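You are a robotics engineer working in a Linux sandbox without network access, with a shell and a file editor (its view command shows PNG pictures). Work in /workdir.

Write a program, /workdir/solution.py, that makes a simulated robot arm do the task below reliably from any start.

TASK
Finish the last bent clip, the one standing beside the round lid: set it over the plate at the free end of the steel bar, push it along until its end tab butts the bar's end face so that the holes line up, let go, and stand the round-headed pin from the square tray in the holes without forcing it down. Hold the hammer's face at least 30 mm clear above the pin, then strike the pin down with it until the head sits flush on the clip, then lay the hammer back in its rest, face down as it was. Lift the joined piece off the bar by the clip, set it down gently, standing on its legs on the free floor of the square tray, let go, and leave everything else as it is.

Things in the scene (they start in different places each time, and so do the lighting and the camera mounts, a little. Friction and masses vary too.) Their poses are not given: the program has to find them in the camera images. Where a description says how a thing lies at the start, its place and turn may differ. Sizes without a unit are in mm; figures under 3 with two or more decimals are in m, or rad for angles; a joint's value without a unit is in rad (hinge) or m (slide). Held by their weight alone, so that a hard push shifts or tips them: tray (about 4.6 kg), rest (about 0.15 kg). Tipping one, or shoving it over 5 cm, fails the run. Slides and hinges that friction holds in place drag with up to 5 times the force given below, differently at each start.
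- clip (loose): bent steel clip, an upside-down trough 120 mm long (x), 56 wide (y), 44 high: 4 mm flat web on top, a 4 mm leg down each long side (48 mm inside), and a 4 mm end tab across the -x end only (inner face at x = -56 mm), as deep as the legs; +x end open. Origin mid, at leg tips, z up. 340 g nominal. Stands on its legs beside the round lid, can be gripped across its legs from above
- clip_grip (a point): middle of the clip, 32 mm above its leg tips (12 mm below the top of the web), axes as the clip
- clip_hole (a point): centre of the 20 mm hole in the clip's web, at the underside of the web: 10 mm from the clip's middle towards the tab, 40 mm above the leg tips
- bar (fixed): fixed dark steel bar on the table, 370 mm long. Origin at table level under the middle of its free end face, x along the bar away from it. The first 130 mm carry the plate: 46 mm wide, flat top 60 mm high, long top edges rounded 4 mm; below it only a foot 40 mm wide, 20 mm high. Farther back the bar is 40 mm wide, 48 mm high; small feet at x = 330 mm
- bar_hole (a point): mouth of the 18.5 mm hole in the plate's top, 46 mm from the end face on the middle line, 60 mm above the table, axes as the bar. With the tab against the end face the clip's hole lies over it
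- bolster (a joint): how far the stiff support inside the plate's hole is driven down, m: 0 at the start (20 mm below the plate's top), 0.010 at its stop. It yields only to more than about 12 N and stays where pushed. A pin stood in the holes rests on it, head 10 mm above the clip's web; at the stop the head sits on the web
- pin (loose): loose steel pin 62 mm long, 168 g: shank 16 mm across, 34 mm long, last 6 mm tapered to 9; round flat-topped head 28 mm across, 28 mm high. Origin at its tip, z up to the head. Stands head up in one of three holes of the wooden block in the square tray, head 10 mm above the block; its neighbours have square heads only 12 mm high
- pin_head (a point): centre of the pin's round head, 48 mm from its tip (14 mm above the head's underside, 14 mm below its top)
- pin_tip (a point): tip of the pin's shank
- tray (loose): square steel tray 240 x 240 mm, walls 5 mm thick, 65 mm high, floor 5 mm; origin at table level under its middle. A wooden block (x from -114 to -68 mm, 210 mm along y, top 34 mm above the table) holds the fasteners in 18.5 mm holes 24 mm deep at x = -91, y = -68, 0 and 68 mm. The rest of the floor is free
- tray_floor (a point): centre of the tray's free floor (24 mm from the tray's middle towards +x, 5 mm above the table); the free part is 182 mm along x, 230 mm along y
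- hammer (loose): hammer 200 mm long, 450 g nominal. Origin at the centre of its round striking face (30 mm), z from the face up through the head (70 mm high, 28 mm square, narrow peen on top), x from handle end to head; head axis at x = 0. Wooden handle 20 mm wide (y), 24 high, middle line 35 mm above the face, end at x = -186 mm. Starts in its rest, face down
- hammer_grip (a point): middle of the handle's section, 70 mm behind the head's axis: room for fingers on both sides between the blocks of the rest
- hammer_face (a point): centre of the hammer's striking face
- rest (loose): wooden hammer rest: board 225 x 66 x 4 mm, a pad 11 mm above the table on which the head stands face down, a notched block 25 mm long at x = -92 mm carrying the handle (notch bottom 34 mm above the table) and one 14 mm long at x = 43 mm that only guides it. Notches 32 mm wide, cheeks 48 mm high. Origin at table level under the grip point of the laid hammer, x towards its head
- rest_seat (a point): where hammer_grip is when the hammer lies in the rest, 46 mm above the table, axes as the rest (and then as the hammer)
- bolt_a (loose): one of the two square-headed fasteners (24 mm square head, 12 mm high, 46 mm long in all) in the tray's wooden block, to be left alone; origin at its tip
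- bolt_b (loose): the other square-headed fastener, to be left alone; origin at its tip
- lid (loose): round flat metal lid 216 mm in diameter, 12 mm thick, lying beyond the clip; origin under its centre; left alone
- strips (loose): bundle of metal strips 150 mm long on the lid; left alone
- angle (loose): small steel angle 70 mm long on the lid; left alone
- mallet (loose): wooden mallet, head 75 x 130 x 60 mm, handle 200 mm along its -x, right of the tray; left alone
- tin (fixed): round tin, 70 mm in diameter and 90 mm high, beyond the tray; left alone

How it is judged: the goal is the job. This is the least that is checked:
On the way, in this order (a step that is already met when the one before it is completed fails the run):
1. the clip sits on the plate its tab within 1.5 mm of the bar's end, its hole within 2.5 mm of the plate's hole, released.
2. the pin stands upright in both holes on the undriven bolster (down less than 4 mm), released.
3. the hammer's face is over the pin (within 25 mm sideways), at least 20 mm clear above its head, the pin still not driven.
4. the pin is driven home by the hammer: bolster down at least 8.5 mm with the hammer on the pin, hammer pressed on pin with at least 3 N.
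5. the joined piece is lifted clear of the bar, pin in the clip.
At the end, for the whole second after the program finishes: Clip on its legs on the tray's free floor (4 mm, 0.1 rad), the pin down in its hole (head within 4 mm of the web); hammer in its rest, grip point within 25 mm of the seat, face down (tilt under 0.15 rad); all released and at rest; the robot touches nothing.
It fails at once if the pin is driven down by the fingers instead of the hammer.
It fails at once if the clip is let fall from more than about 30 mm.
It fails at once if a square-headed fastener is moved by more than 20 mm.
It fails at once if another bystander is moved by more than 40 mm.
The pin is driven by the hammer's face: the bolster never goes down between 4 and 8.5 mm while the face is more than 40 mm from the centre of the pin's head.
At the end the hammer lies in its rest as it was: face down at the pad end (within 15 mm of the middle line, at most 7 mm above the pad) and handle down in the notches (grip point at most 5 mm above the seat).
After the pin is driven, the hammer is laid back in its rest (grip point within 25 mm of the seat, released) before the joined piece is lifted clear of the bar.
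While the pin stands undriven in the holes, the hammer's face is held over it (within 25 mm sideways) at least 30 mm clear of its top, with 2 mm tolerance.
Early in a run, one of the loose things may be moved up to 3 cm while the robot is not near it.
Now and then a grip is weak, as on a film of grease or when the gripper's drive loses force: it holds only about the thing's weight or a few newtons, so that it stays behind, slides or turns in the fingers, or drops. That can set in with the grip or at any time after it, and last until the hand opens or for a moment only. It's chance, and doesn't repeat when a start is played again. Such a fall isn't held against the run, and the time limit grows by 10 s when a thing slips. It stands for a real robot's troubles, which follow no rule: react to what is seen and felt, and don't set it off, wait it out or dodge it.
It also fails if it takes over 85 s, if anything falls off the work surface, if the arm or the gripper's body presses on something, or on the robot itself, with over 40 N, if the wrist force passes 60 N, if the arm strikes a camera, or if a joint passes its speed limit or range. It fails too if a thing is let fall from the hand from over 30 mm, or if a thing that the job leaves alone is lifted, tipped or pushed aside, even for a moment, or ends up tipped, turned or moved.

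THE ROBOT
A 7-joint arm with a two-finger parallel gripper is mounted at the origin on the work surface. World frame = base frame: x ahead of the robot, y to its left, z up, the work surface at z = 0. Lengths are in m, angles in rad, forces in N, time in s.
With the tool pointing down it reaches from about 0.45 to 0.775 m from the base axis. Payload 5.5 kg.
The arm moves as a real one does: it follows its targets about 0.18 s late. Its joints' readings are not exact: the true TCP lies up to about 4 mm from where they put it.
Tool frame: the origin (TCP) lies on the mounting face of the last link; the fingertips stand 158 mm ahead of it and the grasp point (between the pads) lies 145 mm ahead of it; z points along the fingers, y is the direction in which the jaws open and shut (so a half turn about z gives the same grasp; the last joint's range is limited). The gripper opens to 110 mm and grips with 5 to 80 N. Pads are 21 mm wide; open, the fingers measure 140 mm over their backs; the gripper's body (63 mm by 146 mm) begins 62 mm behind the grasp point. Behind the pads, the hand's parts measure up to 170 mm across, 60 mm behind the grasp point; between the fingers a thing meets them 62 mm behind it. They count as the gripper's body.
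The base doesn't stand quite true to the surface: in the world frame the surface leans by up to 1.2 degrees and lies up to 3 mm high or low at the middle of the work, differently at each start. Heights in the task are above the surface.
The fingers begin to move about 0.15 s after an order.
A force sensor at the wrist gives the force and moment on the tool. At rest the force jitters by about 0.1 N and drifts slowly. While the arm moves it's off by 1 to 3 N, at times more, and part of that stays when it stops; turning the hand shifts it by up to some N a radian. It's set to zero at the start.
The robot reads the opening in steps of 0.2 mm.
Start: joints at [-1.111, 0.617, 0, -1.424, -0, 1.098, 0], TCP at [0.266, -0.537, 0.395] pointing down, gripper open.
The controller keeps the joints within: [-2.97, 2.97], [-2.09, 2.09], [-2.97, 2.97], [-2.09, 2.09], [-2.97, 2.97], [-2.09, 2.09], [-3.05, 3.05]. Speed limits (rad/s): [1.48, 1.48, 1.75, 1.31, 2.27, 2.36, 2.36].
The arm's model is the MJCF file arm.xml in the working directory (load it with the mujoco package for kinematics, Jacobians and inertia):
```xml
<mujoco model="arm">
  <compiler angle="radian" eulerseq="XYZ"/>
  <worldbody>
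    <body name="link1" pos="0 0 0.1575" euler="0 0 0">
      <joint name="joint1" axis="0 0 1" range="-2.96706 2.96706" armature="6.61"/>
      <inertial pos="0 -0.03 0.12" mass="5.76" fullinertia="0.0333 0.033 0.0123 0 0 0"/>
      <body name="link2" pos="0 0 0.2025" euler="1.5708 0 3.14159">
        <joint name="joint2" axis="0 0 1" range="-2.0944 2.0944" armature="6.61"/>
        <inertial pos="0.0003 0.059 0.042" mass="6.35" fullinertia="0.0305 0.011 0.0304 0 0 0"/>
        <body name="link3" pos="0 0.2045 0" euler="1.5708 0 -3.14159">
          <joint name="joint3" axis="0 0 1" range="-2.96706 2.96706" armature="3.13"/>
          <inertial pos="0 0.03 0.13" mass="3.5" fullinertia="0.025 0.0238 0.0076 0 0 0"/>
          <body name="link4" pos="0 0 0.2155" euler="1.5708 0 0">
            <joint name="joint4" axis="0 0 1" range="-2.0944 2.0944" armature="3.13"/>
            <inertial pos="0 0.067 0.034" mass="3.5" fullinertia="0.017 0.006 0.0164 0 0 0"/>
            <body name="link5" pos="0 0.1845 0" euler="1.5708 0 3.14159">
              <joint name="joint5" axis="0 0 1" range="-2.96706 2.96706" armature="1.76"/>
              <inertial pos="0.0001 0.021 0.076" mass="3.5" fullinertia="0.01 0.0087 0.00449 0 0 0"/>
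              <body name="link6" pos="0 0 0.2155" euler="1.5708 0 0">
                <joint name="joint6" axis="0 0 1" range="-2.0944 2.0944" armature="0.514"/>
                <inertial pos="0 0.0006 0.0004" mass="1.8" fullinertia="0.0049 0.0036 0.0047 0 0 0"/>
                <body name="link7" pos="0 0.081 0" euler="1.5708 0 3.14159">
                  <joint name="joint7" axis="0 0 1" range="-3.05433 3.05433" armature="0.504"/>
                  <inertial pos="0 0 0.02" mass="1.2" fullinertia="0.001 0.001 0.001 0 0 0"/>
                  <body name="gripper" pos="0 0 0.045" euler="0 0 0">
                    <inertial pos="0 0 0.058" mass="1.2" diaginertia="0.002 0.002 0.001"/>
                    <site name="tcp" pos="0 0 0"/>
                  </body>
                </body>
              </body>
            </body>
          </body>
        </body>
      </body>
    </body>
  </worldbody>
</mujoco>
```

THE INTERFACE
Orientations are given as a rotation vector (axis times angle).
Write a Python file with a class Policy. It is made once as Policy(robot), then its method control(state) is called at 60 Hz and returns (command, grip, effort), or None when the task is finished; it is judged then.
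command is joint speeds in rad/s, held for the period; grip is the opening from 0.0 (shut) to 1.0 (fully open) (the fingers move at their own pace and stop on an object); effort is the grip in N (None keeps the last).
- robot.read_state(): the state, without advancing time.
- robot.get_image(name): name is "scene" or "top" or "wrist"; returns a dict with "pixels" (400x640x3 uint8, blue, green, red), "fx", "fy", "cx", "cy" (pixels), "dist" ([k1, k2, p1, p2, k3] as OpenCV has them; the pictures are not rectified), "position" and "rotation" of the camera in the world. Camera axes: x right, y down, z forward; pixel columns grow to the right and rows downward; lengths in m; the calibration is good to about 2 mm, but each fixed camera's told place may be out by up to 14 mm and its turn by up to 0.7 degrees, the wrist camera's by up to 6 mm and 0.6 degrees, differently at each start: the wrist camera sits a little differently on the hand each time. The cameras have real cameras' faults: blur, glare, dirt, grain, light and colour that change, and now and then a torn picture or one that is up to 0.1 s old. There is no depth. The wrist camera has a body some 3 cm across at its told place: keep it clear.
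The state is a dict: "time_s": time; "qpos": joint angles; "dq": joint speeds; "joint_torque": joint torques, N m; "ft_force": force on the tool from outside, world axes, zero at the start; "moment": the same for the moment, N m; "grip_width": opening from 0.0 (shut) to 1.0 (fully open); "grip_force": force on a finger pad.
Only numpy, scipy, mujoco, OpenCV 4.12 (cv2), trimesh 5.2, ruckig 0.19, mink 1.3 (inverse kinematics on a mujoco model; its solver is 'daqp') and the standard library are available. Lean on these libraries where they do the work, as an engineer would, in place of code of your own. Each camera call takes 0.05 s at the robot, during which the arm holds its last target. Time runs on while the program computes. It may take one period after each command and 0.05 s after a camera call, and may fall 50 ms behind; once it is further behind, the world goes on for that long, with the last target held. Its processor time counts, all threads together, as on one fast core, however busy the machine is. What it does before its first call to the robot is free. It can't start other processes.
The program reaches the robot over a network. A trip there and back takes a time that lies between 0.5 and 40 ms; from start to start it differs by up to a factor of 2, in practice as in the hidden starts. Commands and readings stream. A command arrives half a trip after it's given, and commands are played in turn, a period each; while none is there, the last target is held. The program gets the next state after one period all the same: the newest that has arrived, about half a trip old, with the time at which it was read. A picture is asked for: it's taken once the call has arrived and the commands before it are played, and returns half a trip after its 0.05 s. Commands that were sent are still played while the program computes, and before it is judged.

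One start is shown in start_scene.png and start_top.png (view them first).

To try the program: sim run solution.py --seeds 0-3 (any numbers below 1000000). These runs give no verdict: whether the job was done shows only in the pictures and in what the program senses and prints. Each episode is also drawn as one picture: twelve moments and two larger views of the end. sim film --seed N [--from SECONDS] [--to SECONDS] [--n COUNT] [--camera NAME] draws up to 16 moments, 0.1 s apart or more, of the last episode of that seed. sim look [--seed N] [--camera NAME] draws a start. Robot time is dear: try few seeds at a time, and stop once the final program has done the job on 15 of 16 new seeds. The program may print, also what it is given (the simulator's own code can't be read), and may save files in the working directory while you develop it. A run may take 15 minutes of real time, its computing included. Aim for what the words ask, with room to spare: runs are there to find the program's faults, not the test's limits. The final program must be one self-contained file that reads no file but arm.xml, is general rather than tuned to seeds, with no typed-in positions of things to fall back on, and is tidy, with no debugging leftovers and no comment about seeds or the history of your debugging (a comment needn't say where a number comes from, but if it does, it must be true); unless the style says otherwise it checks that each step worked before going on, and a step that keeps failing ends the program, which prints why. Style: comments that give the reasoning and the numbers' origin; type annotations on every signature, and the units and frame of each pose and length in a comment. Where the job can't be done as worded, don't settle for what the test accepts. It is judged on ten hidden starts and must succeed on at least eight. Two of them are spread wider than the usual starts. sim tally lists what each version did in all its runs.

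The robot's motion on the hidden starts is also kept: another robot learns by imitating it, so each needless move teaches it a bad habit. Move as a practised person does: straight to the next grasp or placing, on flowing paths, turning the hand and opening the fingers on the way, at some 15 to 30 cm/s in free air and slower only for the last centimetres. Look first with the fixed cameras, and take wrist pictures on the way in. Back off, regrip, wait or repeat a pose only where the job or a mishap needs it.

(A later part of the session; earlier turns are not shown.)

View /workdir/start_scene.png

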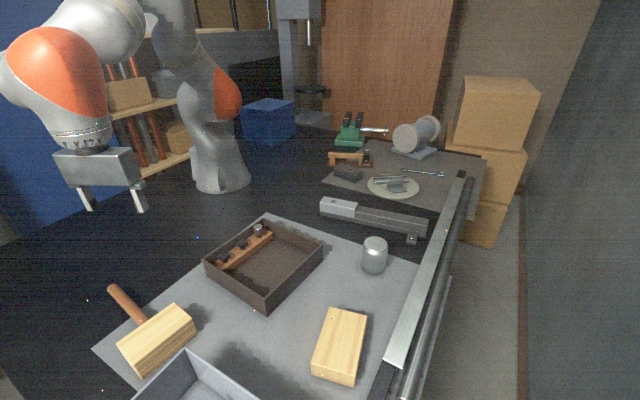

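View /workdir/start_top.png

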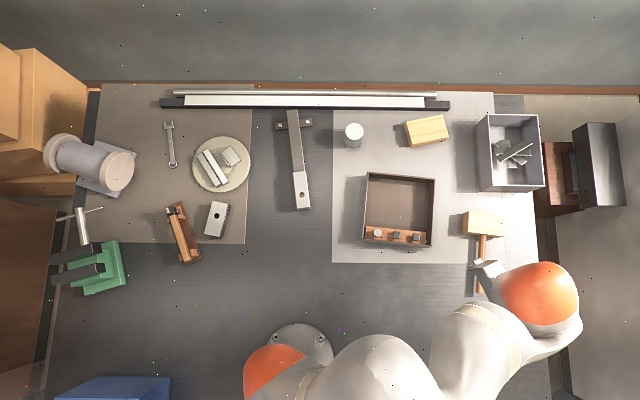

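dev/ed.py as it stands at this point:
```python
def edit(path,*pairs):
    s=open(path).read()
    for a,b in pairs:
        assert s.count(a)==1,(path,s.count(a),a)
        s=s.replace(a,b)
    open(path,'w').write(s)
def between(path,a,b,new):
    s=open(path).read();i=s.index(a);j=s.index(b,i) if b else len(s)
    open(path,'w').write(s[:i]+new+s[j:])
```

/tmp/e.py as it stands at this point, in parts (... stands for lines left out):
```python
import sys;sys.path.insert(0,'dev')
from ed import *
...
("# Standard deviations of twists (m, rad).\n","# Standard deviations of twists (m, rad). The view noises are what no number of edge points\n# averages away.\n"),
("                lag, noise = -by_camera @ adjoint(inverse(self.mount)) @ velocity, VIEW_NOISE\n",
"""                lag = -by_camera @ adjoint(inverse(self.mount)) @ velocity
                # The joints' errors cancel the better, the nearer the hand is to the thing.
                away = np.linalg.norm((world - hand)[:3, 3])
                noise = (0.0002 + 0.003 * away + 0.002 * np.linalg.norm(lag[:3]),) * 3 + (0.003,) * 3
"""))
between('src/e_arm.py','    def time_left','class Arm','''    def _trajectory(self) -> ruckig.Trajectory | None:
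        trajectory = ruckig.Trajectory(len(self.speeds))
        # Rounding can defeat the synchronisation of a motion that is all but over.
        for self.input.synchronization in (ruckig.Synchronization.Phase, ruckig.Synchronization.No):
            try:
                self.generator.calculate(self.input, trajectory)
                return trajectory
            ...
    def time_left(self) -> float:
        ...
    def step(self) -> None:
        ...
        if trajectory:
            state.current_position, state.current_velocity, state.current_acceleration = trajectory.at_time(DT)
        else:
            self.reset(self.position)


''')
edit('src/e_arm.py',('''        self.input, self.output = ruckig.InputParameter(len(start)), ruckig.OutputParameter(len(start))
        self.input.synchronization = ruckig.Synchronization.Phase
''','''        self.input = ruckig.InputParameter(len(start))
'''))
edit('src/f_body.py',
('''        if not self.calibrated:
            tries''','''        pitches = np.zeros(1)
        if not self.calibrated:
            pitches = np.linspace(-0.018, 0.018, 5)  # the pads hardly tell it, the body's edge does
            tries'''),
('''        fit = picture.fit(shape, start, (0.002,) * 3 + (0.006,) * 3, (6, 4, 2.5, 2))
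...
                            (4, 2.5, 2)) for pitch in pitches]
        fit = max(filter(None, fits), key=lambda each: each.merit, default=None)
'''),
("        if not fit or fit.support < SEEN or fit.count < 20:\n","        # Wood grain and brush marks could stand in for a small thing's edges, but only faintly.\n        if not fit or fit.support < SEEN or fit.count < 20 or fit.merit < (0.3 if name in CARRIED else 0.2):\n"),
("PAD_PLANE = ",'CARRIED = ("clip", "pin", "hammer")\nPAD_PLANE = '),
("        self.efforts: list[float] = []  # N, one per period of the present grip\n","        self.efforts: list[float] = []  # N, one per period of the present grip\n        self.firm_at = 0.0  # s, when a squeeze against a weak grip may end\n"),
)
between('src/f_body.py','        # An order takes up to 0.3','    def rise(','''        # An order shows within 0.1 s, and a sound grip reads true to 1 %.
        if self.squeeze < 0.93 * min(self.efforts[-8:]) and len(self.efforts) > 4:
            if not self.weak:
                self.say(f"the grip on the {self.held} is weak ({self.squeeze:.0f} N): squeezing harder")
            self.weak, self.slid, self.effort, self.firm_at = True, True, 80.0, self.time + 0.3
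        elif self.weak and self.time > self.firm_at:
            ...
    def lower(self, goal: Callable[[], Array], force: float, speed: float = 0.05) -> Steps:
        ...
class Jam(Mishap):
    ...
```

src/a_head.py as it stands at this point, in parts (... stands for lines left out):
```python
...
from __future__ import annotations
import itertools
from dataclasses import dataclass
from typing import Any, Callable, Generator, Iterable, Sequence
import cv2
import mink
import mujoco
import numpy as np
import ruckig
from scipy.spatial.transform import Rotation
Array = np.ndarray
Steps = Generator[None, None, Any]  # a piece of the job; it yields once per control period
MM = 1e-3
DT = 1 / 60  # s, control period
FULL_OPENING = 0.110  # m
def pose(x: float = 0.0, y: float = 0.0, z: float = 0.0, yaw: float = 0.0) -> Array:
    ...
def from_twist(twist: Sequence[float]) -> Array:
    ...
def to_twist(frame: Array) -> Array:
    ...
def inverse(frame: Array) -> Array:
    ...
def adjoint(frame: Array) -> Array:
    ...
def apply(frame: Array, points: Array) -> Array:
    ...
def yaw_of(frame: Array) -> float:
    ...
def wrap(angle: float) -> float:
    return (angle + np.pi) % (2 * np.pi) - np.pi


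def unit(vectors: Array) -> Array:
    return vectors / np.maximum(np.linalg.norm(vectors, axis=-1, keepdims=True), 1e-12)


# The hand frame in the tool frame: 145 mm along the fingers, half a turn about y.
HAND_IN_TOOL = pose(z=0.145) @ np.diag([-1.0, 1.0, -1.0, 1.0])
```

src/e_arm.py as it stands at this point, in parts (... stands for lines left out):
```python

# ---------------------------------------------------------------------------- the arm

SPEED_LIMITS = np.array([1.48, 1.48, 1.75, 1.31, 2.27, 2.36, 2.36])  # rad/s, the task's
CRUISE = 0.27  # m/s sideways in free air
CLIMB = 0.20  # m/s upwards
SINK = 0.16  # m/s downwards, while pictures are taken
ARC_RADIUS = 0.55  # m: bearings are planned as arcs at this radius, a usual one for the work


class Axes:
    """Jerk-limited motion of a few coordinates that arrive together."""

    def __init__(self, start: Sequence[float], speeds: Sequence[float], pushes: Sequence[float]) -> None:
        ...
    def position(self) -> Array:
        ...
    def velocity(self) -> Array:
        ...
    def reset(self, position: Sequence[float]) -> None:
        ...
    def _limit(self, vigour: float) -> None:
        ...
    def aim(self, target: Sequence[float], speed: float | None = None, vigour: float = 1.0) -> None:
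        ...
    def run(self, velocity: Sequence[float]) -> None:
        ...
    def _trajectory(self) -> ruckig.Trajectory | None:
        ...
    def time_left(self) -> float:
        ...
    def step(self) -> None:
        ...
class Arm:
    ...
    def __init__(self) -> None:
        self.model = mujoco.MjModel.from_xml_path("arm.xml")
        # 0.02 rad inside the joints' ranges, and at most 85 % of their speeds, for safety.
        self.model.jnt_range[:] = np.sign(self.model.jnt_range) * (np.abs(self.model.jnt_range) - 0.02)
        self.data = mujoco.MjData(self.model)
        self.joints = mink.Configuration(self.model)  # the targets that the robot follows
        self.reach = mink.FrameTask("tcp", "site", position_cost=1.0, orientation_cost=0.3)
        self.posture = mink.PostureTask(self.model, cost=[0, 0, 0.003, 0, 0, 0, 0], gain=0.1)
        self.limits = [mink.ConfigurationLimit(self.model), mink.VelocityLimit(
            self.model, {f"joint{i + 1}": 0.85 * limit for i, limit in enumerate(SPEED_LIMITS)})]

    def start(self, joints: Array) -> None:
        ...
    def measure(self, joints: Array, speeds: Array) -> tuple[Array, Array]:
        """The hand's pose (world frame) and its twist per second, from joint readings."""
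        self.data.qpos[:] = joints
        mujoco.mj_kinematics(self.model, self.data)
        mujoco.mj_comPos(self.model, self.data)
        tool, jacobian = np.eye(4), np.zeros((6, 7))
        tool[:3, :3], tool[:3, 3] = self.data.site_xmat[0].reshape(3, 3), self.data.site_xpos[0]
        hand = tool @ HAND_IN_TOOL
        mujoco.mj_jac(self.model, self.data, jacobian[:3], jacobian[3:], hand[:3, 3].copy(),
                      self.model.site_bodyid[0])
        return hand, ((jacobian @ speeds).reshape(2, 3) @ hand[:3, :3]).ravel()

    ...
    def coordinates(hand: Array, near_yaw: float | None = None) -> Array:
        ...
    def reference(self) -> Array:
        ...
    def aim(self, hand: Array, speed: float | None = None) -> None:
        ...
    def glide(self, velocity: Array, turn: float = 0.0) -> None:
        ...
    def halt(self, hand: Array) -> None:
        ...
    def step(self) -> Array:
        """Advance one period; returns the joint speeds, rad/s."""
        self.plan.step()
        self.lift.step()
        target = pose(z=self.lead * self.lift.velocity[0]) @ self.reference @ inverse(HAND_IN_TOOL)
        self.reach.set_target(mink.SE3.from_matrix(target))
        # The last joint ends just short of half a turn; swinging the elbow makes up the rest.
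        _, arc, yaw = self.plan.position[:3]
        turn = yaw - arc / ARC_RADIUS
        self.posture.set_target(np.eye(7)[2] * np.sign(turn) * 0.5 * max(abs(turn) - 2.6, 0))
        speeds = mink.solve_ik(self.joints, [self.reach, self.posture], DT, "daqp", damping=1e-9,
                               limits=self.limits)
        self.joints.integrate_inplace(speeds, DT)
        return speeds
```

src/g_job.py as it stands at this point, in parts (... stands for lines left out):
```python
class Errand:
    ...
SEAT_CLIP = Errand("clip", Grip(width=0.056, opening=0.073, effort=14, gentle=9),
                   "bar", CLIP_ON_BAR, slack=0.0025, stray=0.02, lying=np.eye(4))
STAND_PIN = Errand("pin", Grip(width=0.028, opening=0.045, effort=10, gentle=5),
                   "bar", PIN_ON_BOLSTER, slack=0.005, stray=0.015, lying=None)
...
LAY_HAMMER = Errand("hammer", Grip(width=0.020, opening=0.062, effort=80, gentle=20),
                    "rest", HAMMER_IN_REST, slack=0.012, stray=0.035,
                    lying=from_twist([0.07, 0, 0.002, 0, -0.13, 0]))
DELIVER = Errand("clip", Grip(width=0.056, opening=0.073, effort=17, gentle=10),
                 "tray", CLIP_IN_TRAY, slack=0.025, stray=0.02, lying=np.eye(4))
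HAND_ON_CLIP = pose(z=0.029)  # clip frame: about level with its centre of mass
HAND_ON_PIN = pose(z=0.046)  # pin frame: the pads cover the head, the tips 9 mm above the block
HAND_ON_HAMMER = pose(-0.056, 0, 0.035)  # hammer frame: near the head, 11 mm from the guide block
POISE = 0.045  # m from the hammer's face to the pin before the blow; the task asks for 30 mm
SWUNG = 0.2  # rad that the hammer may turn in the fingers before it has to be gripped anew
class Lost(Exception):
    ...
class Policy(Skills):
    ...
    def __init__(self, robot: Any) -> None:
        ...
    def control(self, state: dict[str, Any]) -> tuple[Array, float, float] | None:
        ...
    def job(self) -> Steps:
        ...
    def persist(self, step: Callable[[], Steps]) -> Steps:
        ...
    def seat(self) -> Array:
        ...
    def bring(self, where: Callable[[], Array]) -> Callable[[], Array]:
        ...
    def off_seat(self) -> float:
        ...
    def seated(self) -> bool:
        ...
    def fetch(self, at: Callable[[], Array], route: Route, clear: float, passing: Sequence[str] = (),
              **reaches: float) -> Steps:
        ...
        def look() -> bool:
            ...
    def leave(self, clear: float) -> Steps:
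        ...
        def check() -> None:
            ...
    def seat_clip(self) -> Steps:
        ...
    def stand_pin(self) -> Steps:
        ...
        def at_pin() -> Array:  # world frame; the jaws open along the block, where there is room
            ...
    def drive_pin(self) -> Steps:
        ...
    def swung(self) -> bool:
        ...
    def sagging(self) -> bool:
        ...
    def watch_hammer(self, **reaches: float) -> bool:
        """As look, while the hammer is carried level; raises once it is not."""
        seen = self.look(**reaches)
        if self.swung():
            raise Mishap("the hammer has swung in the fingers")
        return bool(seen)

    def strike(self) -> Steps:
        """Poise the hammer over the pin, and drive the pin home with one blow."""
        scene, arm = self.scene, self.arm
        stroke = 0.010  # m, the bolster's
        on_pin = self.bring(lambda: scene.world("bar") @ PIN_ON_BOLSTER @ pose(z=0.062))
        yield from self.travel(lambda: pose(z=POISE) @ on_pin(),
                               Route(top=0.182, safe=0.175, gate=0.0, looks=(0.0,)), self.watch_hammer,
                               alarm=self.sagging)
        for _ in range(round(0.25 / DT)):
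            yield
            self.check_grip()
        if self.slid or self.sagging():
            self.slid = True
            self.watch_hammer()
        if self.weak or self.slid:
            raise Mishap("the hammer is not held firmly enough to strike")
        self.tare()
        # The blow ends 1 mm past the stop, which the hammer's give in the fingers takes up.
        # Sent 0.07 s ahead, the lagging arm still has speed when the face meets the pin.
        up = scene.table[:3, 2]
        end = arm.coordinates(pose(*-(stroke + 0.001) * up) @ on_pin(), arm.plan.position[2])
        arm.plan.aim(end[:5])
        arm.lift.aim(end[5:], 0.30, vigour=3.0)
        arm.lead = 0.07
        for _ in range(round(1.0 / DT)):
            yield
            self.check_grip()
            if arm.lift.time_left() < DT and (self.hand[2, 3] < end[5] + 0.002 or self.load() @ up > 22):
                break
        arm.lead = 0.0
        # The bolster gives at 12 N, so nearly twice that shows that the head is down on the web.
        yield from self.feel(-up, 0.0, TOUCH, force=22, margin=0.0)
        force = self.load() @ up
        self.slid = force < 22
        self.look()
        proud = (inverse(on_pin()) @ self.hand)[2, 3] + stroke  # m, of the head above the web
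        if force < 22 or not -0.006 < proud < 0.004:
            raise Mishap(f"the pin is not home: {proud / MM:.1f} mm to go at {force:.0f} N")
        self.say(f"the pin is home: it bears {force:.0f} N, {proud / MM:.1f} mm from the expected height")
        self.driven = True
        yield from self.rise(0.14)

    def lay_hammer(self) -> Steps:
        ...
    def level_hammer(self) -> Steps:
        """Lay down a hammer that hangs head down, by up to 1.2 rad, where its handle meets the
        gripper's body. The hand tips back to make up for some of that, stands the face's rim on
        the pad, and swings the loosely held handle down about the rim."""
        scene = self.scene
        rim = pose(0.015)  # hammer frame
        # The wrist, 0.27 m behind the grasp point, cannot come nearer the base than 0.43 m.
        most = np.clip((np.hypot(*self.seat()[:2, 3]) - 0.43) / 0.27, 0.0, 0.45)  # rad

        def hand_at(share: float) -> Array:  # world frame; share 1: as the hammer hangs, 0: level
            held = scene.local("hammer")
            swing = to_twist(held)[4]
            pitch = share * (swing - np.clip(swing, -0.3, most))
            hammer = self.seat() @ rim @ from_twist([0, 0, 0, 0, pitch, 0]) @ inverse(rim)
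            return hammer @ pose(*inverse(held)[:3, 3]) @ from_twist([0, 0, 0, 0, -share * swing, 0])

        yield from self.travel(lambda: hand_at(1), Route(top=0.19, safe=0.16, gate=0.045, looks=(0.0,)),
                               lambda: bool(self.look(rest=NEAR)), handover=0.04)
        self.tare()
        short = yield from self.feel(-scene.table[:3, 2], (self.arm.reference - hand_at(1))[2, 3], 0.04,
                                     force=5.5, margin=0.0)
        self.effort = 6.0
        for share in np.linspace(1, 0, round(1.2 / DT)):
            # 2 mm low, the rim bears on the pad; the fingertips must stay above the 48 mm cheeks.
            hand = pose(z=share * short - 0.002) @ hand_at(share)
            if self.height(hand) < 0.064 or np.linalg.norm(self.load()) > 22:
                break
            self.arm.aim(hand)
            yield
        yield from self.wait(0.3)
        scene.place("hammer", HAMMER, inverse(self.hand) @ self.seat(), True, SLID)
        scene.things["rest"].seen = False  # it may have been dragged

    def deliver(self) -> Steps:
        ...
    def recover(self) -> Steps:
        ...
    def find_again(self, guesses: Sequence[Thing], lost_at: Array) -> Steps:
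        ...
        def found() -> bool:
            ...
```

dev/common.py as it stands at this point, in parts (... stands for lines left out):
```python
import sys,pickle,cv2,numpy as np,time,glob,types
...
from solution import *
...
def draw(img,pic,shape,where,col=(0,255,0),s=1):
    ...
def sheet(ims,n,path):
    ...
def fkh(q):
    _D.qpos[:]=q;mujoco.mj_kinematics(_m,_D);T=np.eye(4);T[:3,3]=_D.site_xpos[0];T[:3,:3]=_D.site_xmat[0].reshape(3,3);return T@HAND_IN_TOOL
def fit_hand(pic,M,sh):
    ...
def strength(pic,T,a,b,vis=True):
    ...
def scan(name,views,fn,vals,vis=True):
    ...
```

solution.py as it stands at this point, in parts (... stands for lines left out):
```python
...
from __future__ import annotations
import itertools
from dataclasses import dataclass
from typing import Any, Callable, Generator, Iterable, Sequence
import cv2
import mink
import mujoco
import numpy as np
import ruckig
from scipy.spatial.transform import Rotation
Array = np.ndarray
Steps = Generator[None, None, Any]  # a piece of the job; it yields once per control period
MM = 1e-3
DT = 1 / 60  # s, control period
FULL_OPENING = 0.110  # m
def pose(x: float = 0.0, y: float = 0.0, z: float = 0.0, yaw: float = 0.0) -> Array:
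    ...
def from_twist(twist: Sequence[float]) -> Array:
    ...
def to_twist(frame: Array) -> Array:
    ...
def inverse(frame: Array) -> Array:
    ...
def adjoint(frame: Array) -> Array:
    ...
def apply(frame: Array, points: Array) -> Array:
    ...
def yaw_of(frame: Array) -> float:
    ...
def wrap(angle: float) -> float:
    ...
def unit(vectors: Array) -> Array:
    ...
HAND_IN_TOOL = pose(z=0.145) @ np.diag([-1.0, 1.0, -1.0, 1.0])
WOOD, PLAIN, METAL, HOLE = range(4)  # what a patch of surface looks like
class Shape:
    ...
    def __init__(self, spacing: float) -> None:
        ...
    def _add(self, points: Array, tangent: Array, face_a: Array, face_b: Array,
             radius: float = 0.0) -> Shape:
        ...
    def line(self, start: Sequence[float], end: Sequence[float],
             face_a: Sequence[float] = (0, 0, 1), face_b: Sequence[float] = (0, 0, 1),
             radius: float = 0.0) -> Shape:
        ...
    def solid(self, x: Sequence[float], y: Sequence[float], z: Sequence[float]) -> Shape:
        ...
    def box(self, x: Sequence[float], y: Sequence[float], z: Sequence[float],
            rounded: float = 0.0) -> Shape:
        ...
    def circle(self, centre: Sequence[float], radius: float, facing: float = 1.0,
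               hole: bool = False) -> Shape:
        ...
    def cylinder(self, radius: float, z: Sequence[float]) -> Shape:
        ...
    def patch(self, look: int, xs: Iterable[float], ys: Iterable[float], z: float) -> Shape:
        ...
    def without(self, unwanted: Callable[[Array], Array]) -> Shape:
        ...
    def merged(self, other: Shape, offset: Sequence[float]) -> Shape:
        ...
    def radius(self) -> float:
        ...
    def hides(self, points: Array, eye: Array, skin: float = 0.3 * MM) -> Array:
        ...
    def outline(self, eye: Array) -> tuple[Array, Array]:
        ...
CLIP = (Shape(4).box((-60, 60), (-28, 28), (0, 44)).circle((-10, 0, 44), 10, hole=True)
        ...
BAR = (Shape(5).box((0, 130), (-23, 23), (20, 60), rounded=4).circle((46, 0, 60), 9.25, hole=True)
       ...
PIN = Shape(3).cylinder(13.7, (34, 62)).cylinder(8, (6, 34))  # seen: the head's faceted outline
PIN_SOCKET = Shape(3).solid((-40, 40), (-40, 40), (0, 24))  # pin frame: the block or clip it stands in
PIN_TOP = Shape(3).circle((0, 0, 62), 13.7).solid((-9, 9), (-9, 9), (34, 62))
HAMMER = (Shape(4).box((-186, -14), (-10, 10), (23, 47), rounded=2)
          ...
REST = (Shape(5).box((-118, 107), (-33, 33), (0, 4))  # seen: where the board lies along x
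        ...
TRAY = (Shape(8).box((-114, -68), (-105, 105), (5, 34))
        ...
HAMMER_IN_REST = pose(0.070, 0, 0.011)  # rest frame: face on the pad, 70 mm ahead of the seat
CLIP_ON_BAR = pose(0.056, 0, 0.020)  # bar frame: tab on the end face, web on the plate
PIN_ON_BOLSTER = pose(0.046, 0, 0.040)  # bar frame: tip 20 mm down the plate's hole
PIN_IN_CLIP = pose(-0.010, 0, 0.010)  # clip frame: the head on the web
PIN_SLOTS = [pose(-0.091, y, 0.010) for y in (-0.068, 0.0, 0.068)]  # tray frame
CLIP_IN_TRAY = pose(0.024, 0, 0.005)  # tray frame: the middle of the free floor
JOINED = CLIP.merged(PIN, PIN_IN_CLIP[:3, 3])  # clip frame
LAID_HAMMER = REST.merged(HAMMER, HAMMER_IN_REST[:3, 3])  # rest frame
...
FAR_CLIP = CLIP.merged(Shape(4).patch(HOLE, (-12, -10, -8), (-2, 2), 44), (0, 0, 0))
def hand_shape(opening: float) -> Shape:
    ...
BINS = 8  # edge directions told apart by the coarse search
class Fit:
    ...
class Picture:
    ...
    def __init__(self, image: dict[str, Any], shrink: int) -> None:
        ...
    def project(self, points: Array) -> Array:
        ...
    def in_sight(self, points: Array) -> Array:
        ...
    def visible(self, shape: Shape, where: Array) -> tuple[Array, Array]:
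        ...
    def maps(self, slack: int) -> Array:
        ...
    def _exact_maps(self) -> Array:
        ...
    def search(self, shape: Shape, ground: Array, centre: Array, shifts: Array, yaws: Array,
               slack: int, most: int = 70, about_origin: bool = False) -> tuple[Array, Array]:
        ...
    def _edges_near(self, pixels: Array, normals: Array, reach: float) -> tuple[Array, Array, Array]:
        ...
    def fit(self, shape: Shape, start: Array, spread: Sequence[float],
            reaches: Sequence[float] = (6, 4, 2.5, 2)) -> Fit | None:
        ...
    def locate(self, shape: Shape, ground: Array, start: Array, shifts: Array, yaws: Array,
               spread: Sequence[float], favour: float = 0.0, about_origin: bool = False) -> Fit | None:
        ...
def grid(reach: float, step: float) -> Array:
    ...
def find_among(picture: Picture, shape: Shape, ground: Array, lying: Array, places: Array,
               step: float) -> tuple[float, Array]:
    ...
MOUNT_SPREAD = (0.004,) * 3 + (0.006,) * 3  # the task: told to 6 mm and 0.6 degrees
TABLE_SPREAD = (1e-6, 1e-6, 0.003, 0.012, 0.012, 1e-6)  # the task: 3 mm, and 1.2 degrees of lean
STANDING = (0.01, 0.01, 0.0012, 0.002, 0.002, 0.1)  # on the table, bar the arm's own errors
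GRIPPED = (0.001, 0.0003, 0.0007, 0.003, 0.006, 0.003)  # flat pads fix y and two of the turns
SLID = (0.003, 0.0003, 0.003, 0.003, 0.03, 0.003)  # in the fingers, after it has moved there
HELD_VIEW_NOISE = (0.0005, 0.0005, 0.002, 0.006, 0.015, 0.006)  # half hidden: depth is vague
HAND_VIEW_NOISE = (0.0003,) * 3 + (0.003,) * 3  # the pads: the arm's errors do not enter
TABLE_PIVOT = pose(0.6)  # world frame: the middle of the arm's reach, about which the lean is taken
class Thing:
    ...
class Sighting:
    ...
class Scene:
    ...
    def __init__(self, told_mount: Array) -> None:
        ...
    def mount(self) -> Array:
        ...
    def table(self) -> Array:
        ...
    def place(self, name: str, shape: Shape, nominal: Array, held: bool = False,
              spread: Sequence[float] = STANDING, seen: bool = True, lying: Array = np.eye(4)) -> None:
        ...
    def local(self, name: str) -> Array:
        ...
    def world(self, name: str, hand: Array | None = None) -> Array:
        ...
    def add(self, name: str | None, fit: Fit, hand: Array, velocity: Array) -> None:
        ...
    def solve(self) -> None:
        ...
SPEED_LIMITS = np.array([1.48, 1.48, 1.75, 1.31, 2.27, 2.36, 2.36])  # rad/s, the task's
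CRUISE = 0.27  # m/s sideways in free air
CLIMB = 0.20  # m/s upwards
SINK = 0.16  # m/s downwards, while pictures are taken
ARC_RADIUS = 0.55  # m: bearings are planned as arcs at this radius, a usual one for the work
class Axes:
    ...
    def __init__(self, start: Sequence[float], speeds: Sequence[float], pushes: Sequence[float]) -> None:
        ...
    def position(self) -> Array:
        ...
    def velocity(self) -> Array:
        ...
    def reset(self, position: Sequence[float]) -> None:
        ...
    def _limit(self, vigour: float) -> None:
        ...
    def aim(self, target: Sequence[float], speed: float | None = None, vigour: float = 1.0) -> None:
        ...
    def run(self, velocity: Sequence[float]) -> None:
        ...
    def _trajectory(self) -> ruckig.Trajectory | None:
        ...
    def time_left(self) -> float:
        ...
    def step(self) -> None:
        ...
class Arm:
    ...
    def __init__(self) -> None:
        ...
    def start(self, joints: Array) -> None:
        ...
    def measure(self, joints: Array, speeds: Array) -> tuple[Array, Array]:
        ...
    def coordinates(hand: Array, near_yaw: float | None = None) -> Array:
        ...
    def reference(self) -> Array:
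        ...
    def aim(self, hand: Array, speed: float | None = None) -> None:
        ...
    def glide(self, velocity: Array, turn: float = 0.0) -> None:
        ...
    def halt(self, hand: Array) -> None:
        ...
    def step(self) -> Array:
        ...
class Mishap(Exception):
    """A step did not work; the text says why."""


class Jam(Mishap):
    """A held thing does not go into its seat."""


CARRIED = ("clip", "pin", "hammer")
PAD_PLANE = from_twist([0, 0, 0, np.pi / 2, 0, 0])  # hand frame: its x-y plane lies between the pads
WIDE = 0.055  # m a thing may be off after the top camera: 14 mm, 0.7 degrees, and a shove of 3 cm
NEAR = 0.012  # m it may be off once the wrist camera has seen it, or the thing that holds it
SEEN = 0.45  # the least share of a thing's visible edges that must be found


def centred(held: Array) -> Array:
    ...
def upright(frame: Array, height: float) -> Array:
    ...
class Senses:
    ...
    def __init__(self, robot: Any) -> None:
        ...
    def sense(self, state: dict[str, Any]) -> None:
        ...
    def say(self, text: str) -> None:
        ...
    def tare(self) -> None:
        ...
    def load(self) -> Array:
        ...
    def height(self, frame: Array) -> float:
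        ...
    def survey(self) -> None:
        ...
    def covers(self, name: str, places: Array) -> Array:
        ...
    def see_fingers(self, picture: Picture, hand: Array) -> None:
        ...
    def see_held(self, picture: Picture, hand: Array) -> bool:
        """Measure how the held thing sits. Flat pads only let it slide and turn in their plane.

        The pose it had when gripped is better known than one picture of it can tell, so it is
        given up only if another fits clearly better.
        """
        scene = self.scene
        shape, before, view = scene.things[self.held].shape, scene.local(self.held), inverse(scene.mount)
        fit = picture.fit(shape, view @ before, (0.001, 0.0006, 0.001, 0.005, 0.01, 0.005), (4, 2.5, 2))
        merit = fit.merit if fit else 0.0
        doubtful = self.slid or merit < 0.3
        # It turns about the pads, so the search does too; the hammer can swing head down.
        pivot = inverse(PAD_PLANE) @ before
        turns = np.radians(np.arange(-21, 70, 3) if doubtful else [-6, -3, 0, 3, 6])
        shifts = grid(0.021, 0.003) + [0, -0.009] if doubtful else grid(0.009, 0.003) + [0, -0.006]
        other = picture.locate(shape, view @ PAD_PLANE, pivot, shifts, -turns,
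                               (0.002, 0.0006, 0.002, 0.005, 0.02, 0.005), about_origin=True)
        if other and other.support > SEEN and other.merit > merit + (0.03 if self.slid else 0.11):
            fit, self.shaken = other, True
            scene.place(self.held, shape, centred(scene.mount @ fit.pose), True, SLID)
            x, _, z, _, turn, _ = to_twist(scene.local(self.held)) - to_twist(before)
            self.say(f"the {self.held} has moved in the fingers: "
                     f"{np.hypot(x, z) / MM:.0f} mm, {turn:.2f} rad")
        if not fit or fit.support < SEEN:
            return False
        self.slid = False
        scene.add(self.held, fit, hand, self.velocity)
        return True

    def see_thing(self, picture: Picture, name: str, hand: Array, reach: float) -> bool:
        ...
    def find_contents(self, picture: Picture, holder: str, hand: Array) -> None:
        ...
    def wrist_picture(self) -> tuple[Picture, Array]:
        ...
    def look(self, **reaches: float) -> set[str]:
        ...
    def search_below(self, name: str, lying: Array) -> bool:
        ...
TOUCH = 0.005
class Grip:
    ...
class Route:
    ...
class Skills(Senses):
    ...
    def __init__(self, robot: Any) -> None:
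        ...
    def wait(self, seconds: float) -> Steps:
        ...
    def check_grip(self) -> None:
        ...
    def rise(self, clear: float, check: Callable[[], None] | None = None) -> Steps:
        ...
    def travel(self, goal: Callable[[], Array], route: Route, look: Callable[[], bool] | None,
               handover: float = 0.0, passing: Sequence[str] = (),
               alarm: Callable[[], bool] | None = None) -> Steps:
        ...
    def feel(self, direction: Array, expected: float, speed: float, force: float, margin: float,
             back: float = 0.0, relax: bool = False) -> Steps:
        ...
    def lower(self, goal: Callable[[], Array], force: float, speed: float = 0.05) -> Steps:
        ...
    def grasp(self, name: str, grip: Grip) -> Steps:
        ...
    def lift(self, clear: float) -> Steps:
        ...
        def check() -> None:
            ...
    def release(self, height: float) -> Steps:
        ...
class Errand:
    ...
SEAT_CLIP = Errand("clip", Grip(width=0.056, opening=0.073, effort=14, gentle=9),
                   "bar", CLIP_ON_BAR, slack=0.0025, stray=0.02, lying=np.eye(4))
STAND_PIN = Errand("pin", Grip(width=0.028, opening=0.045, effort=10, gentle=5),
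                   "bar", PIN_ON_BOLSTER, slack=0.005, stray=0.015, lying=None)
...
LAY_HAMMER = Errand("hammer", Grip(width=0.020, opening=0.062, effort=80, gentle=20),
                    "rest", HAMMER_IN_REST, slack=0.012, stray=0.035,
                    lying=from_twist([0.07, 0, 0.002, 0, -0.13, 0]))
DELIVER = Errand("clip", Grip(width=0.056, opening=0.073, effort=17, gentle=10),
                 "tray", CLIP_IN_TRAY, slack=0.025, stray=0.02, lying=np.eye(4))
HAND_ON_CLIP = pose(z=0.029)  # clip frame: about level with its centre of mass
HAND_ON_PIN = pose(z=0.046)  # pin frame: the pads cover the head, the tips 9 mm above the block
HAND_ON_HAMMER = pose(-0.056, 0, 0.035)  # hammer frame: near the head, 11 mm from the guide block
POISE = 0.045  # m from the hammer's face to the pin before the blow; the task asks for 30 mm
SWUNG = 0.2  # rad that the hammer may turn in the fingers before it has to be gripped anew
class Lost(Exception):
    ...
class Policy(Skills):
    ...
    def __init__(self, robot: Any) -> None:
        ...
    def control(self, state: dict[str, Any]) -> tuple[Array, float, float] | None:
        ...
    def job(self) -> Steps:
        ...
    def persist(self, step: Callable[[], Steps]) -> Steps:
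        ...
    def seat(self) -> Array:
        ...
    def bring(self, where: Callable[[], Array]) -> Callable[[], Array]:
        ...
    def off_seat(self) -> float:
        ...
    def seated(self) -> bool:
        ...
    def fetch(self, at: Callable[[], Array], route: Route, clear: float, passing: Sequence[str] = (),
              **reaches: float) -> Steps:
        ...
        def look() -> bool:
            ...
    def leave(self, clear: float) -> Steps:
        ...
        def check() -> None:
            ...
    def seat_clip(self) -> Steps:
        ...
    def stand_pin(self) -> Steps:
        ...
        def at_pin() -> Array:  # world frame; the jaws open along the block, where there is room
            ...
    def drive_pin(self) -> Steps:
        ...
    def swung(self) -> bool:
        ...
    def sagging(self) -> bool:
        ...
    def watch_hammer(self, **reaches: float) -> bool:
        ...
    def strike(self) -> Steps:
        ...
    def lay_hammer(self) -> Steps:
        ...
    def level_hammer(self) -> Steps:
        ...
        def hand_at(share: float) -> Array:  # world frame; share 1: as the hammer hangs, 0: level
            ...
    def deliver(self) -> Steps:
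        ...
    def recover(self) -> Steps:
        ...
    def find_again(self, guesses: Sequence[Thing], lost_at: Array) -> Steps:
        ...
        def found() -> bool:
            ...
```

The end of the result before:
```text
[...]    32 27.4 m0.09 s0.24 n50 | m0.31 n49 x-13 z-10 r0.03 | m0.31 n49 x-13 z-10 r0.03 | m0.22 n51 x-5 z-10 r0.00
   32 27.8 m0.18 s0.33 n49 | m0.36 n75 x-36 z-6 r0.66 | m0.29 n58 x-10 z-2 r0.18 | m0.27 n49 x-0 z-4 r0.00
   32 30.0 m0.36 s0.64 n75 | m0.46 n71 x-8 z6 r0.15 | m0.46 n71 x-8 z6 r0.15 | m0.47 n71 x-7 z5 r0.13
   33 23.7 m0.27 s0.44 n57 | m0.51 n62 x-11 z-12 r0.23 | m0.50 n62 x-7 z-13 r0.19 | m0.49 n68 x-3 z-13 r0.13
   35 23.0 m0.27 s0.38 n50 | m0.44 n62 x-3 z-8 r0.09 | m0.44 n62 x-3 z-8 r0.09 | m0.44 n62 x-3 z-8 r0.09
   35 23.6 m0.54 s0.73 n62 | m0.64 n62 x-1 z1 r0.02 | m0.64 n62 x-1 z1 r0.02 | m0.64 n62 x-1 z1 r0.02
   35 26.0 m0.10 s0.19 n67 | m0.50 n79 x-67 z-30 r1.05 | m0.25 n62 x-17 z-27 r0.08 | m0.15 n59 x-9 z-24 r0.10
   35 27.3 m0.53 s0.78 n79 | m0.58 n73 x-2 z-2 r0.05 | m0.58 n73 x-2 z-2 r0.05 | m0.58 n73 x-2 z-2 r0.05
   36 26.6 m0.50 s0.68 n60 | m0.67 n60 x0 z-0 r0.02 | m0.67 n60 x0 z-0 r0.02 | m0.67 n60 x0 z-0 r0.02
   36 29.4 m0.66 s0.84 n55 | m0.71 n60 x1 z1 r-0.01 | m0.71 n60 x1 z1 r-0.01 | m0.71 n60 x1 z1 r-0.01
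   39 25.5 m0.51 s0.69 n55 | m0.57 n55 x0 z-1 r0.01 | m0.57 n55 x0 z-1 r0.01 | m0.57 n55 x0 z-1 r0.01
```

```bash
cd /workdir && python - <<'E'
import sys; sys.path.insert(0,'dev')
from ed import *
edit('src/f_body.py',
('''CARRIED = ("clip", "pin", "hammer")
''','''# Degrees about the jaws' axis through which a carried thing is looked for. The hammer can swing
# head down. Turned farther, the pin would be seen end on, and any pin's top would pass for that.
CARRIED = {"clip": range(-21, 22, 3), "pin": range(-21, 10, 3), "hammer": range(-21, 70, 3)}
'''),
('''        merit = fit.merit if fit else 0.0
        doubtful = self.slid or merit < 0.3
        # It turns about the pads, so the search does too; the hammer can swing head down.
        pivot = inverse(PAD_PLANE) @ before
        turns = np.radians(np.arange(-21, 70, 3) if doubtful else [-6, -3, 0, 3, 6])
''','''        merit, count = (fit.merit, fit.count) if fit else (0.0, 0)
        doubtful = self.slid or merit < 0.3
        pivot = inverse(PAD_PLANE) @ before  # it turns about the pads, so the search does too
        turns = np.radians(CARRIED[self.held] if doubtful else range(-6, 7, 3))
'''),
('''        if other and other.support > SEEN and other.merit > merit + (0.03 if self.slid else 0.11):
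''','''        if (other and other.support > SEEN and other.count > 0.7 * count
                and other.merit > merit + (0.03 if self.slid else 0.11)):
'''))
E
cat src/*.py > solution.py; python -m pyflakes solution.py; sim run solution.py --seeds 108-115 | grep -v "drawn\|printed"
```

```text
seed 108: ran (76.54 s, 0.52 s of it while the program computed)
  peaks (forces smoothed over 0.04 s; joint_speed as a share of its limit): {'wrist_N': 10.08, 'joint_speed': 0.45}
     11.9 s  the clip is seated on the bar, 0.4 mm off
     19.6 s  the pin is seated on the bar, 1.0 mm off
     23.8 s  the grip on the hammer is weak (60 N): squeezing harder
     24.2 s  the hammer has moved in the fingers: 12 mm, 0.15 rad
     33.6 s  the hand does not get to its goal
     43.9 s  the hand does not get to its goal
     54.2 s  the hand does not get to its goal
     64.5 s  the hand does not get to its goal
     74.8 s  the hand does not get to its goal
     74.8 s  giving up: the step with the hammer keeps failing
seed 109: ran (41.02 s, 0.68 s of it while the program computed)
  peaks (forces smoothed over 0.04 s; joint_speed as a share of its limit): {'wrist_N': 28.44, 'joint_speed': 0.51}
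     11.7 s  the clip is seated on the bar, 0.4 mm off
     19.3 s  the pin is seated on the bar, 0.8 mm off
     26.9 s  the pin is home: it bears 23 N, -0.7 mm from the expected height
     31.5 s  the hammer is seated on the rest, 0.6 mm off
     39.2 s  the clip is seated on the tray, 0.4 mm off
     39.3 s  done
seed 110: ran (40.86 s, 0.42 s of it while the program computed)
  peaks (forces smoothed over 0.04 s; joint_speed as a share of its limit): {'wrist_N': 27.69, 'joint_speed': 0.59}
     11.8 s  the clip is seated on the bar, 0.4 mm off
     19.1 s  the pin is seated on the bar, 0.8 mm off
     26.8 s  the pin is home: it bears 23 N, -0.1 mm from the expected height
     31.3 s  the hammer is seated on the rest, 0.5 mm off
     39.1 s  the clip is seated on the tray, 0.3 mm off
     39.1 s  done
seed 111: ran (38.88 s, 0.72 s of it while the program computed)
  peaks (forces smoothed over 0.04 s; joint_speed as a share of its limit): {'wrist_N': 26.96, 'joint_speed': 0.72}
     11.9 s  the clip is seated on the bar, 0.3 mm off
     18.7 s  the pin is seated on the bar, 0.1 mm off
     25.6 s  the pin is home: it bears 24 N, -0.1 mm from the expected height
     30.0 s  the hammer is seated on the rest, 0.3 mm off
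     37.1 s  the clip is seated on the tray, 0.2 mm off
     37.1 s  done
seed 112: ran (41.83 s, 0.55 s of it while the program computed)
  peaks (forces smoothed over 0.04 s; joint_speed as a share of its limit): {'wrist_N': 25.3, 'joint_speed': 0.49}
     13.8 s  the clip is seated on the bar, 0.3 mm off
     20.8 s  the pin is seated on the bar, 0.4 mm off
     27.4 s  the pin is home: it bears 22 N, -0.4 mm from the expected height
     31.6 s  the hammer is seated on the rest, 0.2 mm off
     35.0 s  the grip on the clip is weak (16 N): squeezing harder
     35.0 s  the grip is too weak to lift the clip
     40.0 s  the clip is seated on the tray, 0.2 mm off
     40.1 s  done
seed 113: ran (41.82 s, 0.58 s of it while the program computed)
  peaks (forces smoothed over 0.04 s; joint_speed as a share of its limit): {'wrist_N': 26.44, 'joint_speed': 0.39}
     12.0 s  the clip is seated on the bar, 1.0 mm off
     19.1 s  the pin is seated on the bar, 1.6 mm off
     23.1 s  the hammer has moved in the fingers: 4 mm, -0.05 rad
     24.8 s  the hammer has moved in the fingers: 5 mm, 0.07 rad
     26.8 s  the pin is home: it bears 23 N, -2.3 mm from the expected height
     32.6 s  the hammer is seated on the rest, 0.6 mm off
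     40.0 s  the clip is seated on the tray, 0.4 mm off
     40.0 s  done
seed 114: ran (39.19 s, 0.53 s of it while the program computed)
  peaks (forces smoothed over 0.04 s; joint_speed as a share of its limit): {'wrist_N': 33.69, 'joint_speed': 0.59}
     12.5 s  the clip is seated on the bar, 0.3 mm off
     18.5 s  the pin is seated on the bar, 1.1 mm off
     25.6 s  the pin is home: it bears 26 N, 0.1 mm from the expected height
     30.4 s  the hammer is seated on the rest, 0.3 mm off
     37.4 s  the clip is seated on the tray, 0.2 mm off
     37.4 s  done
seed 115: ran (39.08 s, 0.78 s of it while the program computed)
  peaks (forces smoothed over 0.04 s; joint_speed as a share of its limit): {'wrist_N': 29.37, 'joint_speed': 0.7}
     12.3 s  the clip is seated on the bar, 0.6 mm off
     20.1 s  the pin is seated on the bar, 0.6 mm off
     26.2 s  the pin is home: it bears 24 N, 0.2 mm from the expected height
     30.1 s  the hammer is seated on the rest, 0.3 mm off
     37.3 s  the clip is seated on the tray, 0.2 mm off
     37.3 s  done
8 run
```

```bash
cd /workdir && cat > dev/t_reach.py <<'E'
from common import *
for k in range(0,40):
    d=pickle.load(open(f'data/r_{k}.pkl','rb'));L=d['log']
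    if len(L)<600: continue
    q=np.array([l['q'] for l in L]);i=np.abs(q[:,3]).argmax();j=np.abs(q[:,3]).argmin()
    print(k,f"q4 max {abs(q[i,3]):.2f} at {L[i]['t']:.0f}s {L[i]['held']} r={np.hypot(*L[i]['hand'][:2,3]):.3f}; min {abs(q[j,3]):.2f} r={np.hypot(*L[j]['hand'][:2,3]):.3f}; q6 {np.abs(q[:,5]).max():.2f} q7 {np.abs(q[:,6]).max():.2f}")
E
python dev/t_reach.py; sim film --seed 108 --from 24 --to 30 --n 4 --camera top
```

```text
0 q4 max 1.98 at 14s None r=0.447; min 1.42 r=0.600; q6 1.10 q7 2.48
1 q4 max 1.83 at 15s None r=0.497; min 1.42 r=0.600; q6 1.10 q7 2.79
2 q4 max 1.94 at 15s pin r=0.463; min 1.23 r=0.670; q6 1.10 q7 1.59
3 q4 max 1.90 at 7s clip r=0.477; min 1.42 r=0.600; q6 1.10 q7 0.60
4 q4 max 1.93 at 28s hammer r=0.468; min 1.22 r=0.671; q6 1.10 q7 1.55
5 q4 max 1.84 at 17s clip r=0.496; min 1.42 r=0.600; q6 1.10 q7 0.95
6 q4 max 1.86 at 26s hammer r=0.486; min 1.33 r=0.638; q6 1.10 q7 2.92
7 q4 max 1.87 at 26s hammer r=0.485; min 1.34 r=0.637; q6 1.10 q7 0.90
8 q4 max 2.06 at 26s hammer r=0.423; min 1.21 r=0.670; q6 1.10 q7 0.96
9 q4 max 2.04 at 27s hammer r=0.425; min 1.28 r=0.657; q6 1.10 q7 0.43
10 q4 max 1.90 at 5s None r=0.477; min 1.31 r=0.642; q6 1.10 q7 2.70
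11 q4 max 1.91 at 26s hammer r=0.478; min 1.33 r=0.647; q6 1.10 q7 2.07
12 q4 max 1.96 at 26s hammer r=0.451; min 1.26 r=0.658; q6 1.10 q7 0.96
13 q4 max 2.02 at 7s clip r=0.435; min 1.13 r=0.686; q6 1.10 q7 0.66
14 q4 max 2.00 at 27s hammer r=0.442; min 1.25 r=0.660; q6 1.10 q7 1.76
15 q4 max 1.86 at 31s hammer r=0.485; min 1.38 r=0.628; q6 1.10 q7 0.98
16 q4 max 1.83 at 28s hammer r=0.499; min 1.04 r=0.710; q6 1.11 q7 0.66
17 q4 max 2.05 at 14s pin r=0.425; min 1.26 r=0.665; q6 1.10 q7 0.47
18 q4 max 2.00 at 26s hammer r=0.447; min 1.37 r=0.636; q6 1.10 q7 2.68
19 q4 max 1.92 at 7s clip r=0.470; min 1.07 r=0.701; q6 1.10 q7 2.11
20 q4 max 1.88 at 28s hammer r=0.485; min 1.22 r=0.672; q6 1.10 q7 2.02
21 q4 max 1.86 at 28s hammer r=0.484; min 1.33 r=0.639; q6 1.10 q7 1.98
22 q4 max 2.04 at 27s hammer r=0.426; min 1.33 r=0.640; q6 1.10 q7 2.79
23 q4 max 1.82 at 28s hammer r=0.502; min 1.28 r=0.654; q6 1.10 q7 1.80
24 q4 max 2.02 at 28s hammer r=0.434; min 1.40 r=0.628; q6 1.10 q7 1.45
25 q4 max 2.00 at 5s None r=0.441; min 1.36 r=0.634; q6 1.10 q7 1.06
26 q4 max 1.87 at 41s hammer r=0.484; min 1.04 r=0.707; q6 1.18 q7 0.86
27 q4 max 1.87 at 37s hammer r=0.485; min 1.03 r=0.709; q6 1.18 q7 0.86
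28 q4 max 1.86 at 16s None r=0.491; min 1.25 r=0.662; q6 1.14 q7 2.67
29 q4 max 1.98 at 5s None r=0.450; min 1.42 r=0.600; q6 1.10 q7 2.09
30 q4 max 1.97 at 27s hammer r=0.452; min 1.26 r=0.655; q6 1.10 q7 1.80
31 q4 max 2.02 at 31s hammer r=0.435; min 1.26 r=0.664; q6 1.10 q7 2.09
32 q4 max 1.97 at 28s hammer r=0.453; min 1.34 r=0.641; q6 1.10 q7 1.80
33 q4 max 2.01 at 30s hammer r=0.440; min 1.42 r=0.600; q6 1.10 q7 2.73
34 q4 max 1.94 at 29s hammer r=0.467; min 1.31 r=0.651; q6 1.10 q7 1.08
35 q4 max 2.07 at 25s hammer r=0.441; min 1.42 r=0.600; q6 1.10 q7 2.37
36 q4 max 2.00 at 29s hammer r=0.443; min 1.11 r=0.689; q6 1.10 q7 0.58
37 q4 max 1.90 at 26s hammer r=0.473; min 1.42 r=0.600; q6 1.10 q7 2.24
38 q4 max 1.95 at 15s None r=0.457; min 1.42 r=0.600; q6 1.10 q7 0.64
39 q4 max 1.90 at 27s hammer r=0.472; min 1.28 r=0.656; q6 1.10 q7 2.18
picture: /workdir/pics/part_5_108.png
```

```bash
cd /workdir && python - <<'E'
import sys; sys.path.insert(0,'dev')
from ed import *
between('src/a_head.py','\n\n# The hand frame in the tool frame',None,'')
edit('src/e_arm.py',
('''        self.model = mujoco.MjModel.from_xml_path("arm.xml")
''','''        spec = mujoco.MjSpec.from_file("arm.xml")
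        # The hand frame in the tool frame: 145 mm along the fingers, half a turn about y.
        spec.body("gripper").add_site(name="hand", pos=[0, 0, 0.145], quat=[0, 0, 1, 0])
        self.model = spec.compile()
'''),
('''        self.reach = mink.FrameTask("tcp", "site", position_cost=1.0, orientation_cost=0.3)
        self.posture = mink.PostureTask(self.model, cost=[0, 0, 0.003, 0, 0, 0, 0], gain=0.1)
''','''        # At a joint's limit the hand keeps its place, and gives way by leaning.
        self.reach = mink.FrameTask("hand", "site", position_cost=1.0, orientation_cost=0.04)
        self.posture = mink.PostureTask(self.model, cost=[0, 0, 0.001, 0, 0, 0, 0], gain=0.1)
'''),
('''        tool, jacobian = np.eye(4), np.zeros((6, 7))
        tool[:3, :3], tool[:3, 3] = self.data.site_xmat[0].reshape(3, 3), self.data.site_xpos[0]
        hand = tool @ HAND_IN_TOOL
        mujoco.mj_jac(self.model, self.data, jacobian[:3], jacobian[3:], hand[:3, 3].copy(),
                      self.model.site_bodyid[0])
''','''        hand, jacobian, site = np.eye(4), np.zeros((6, 7)), self.data.site("hand")
        hand[:3, :3], hand[:3, 3] = site.xmat.reshape(3, 3), site.xpos
        mujoco.mj_jacSite(self.model, self.data, jacobian[:3], jacobian[3:], site.id)
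'''),
(" @ self.reference @ inverse(HAND_IN_TOOL)"," @ self.reference"),
('''ARC_RADIUS = 0.55''','''WRIST = 0.271  # m from the grasp point back to the wrist's centre, from arm.xml
FOLDED = 0.435  # m from the base axis to the wrist: the elbow's limit allows 0.41, plus a margin
ARC_RADIUS = 0.55'''))
edit('src/g_job.py',
('''        # The wrist, 0.27 m behind the grasp point, cannot come nearer the base than 0.43 m.
        most = np.clip((np.hypot(*self.seat()[:2, 3]) - 0.43) / 0.27, 0.0, 0.45)  # rad
''','''        # Tipping back brings the wrist nearer the base, so the elbow limits it; rad.
        most = np.clip((np.hypot(*self.seat()[:2, 3]) - FOLDED) / WRIST, 0.0, 0.45)
'''),
('''        on_pin = self.bring(lambda: scene.world("bar") @ PIN_ON_BOLSTER @ pose(z=0.062))
''','''        on_pin = self.bring(self.hammer_on_pin)
'''),
('''    def strike(self) -> Steps:
''','''    def hammer_on_pin(self) -> Array:
        """The hammer's pose (world frame) with its face on the standing pin.

        It keeps the yaw it had in its rest, unless the wrist behind it would come too near the
        base; then the handle is turned aside by as little as the law of cosines allows.
        """
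        scene = self.scene
        top = scene.world("bar") @ PIN_ON_BOLSTER @ pose(z=0.062)
        radius, bearing = np.hypot(*top[:2, 3]), np.arctan2(top[1, 3], top[0, 3])
        behind = max(-apply(inverse(scene.things["hammer"].nominal), [0, 0, WRIST])[0], MM)
        least = np.arccos(np.clip((radius ** 2 + behind ** 2 - FOLDED ** 2) / (2 * radius * behind), 0, 1))
        aside = wrap(yaw_of(self.seat()) - bearing)
        return top @ pose(yaw=bearing + np.copysign(max(abs(aside), least), aside) - yaw_of(top))

    def strike(self) -> Steps:
'''))
s=open('dev/common.py').read().replace("return T@HAND_IN_TOOL","return T@pose(z=0.145)@np.diag([-1.,1,-1,1])")
open('dev/common.py','w').write(s)
E
tail -8 src/a_head.py; head -3 src/b_shapes.py
cat > dev/t_ik.py <<'E'
from common import *
a=Arm(); q0=np.array([-1.111,0.617,0,-1.424,0,1.098,0]); a.start(q0)
print(np.abs(a.measure(q0,np.zeros(7))[0]-fkh(q0)).max())
goals=[pose(.42,.25,.03,-2.55),pose(.45,.05,.05,0),pose(.38,-.12,.056,0),pose(.40,.05,.13,0),pose(.36,.30,.05,.4),pose(.45,.2,.03,-2.8),pose(.5,0,.1,0),pose(.66,-.40,.12,0),pose(.45,.1,.03,3.1),pose(.45,.0,.1,0)]
for g in goals:
    a.aim(g); e=[];sp=[]
    for i in range(330):
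        v=a.step(); tw=to_twist(inverse(a.reference)@fkh(a.joints.q)); e.append([np.linalg.norm(tw[:3])*1e3,np.linalg.norm(tw[3:])]); sp.append((np.abs(v)/SPEED_LIMITS).max())
    e=np.array(e);print(g[:3,3],'max',e.max(0),'end',e[-1],'speed',max(sp).round(2),a.joints.q.round(2))
E
python dev/t_ik.py
```

```text


def wrap(angle: float) -> float:
    return (angle + np.pi) % (2 * np.pi) - np.pi


def unit(vectors: Array) -> Array:
    return vectors / np.maximum(np.linalg.norm(vectors, axis=-1, keepdims=True), 1e-12)

# ---------------------------------------------------------------------------- edge models

1.1102230246251565e-16
[0.42 0.25 0.03] max [0.0466 0.    ] end [0. 0.] speed 0.53 [ 0.73  0.81 -0.24 -1.85  0.36  0.52  2.79]
[0.45 0.05 0.05] max [0.0264 0.0001] end [0. 0.] speed 0.73 [ 0.11  0.71  0.   -1.97 -0.    0.46  0.11]
[ 0.38  -0.12   0.056] max [0.3751 0.0635] end [0.3751 0.0635] speed 0.33 [-0.3   0.66 -0.   -2.07  0.    0.48 -0.31]
[0.4  0.05 0.13] max [0.3751 0.0646] end [0.2655 0.0445] speed 0.33 [ 0.13  0.48 -0.   -2.07  0.    0.63  0.12]
[0.36 0.3  0.05] max [0.2655 0.0445] end [0. 0.] speed 0.33 [ 0.69  0.73  0.   -1.92 -0.    0.49  0.29]
[0.45 0.2  0.03] max [0.0136 0.0001] end [0. 0.] speed 0.69 [ 0.24  0.82  0.23 -1.84 -0.34  0.52 -2.78]
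[0.5 0.  0.1] max [0.0302 0.0001] end [0. 0.] speed 0.57 [ 0.    0.67 -0.   -1.83 -0.    0.65  0.  ]
[ 0.66 -0.4   0.12] max [0.1157 0.0115] end [0. 0.] speed 0.85 [-0.54  1.2   0.   -0.69  0.    1.26 -0.54]
[0.45 0.1  0.03] max [0.0349 0.    ] end [0. 0.] speed 0.72 [ 0.1   0.77  0.14 -1.94 -0.23  0.45 -2.69]
[0.45 0.   0.1 ] max [0.0261 0.0001] end [0. 0.] speed 0.6 [-0.    0.59 -0.   -1.98 -0.    0.57  0.  ]
```

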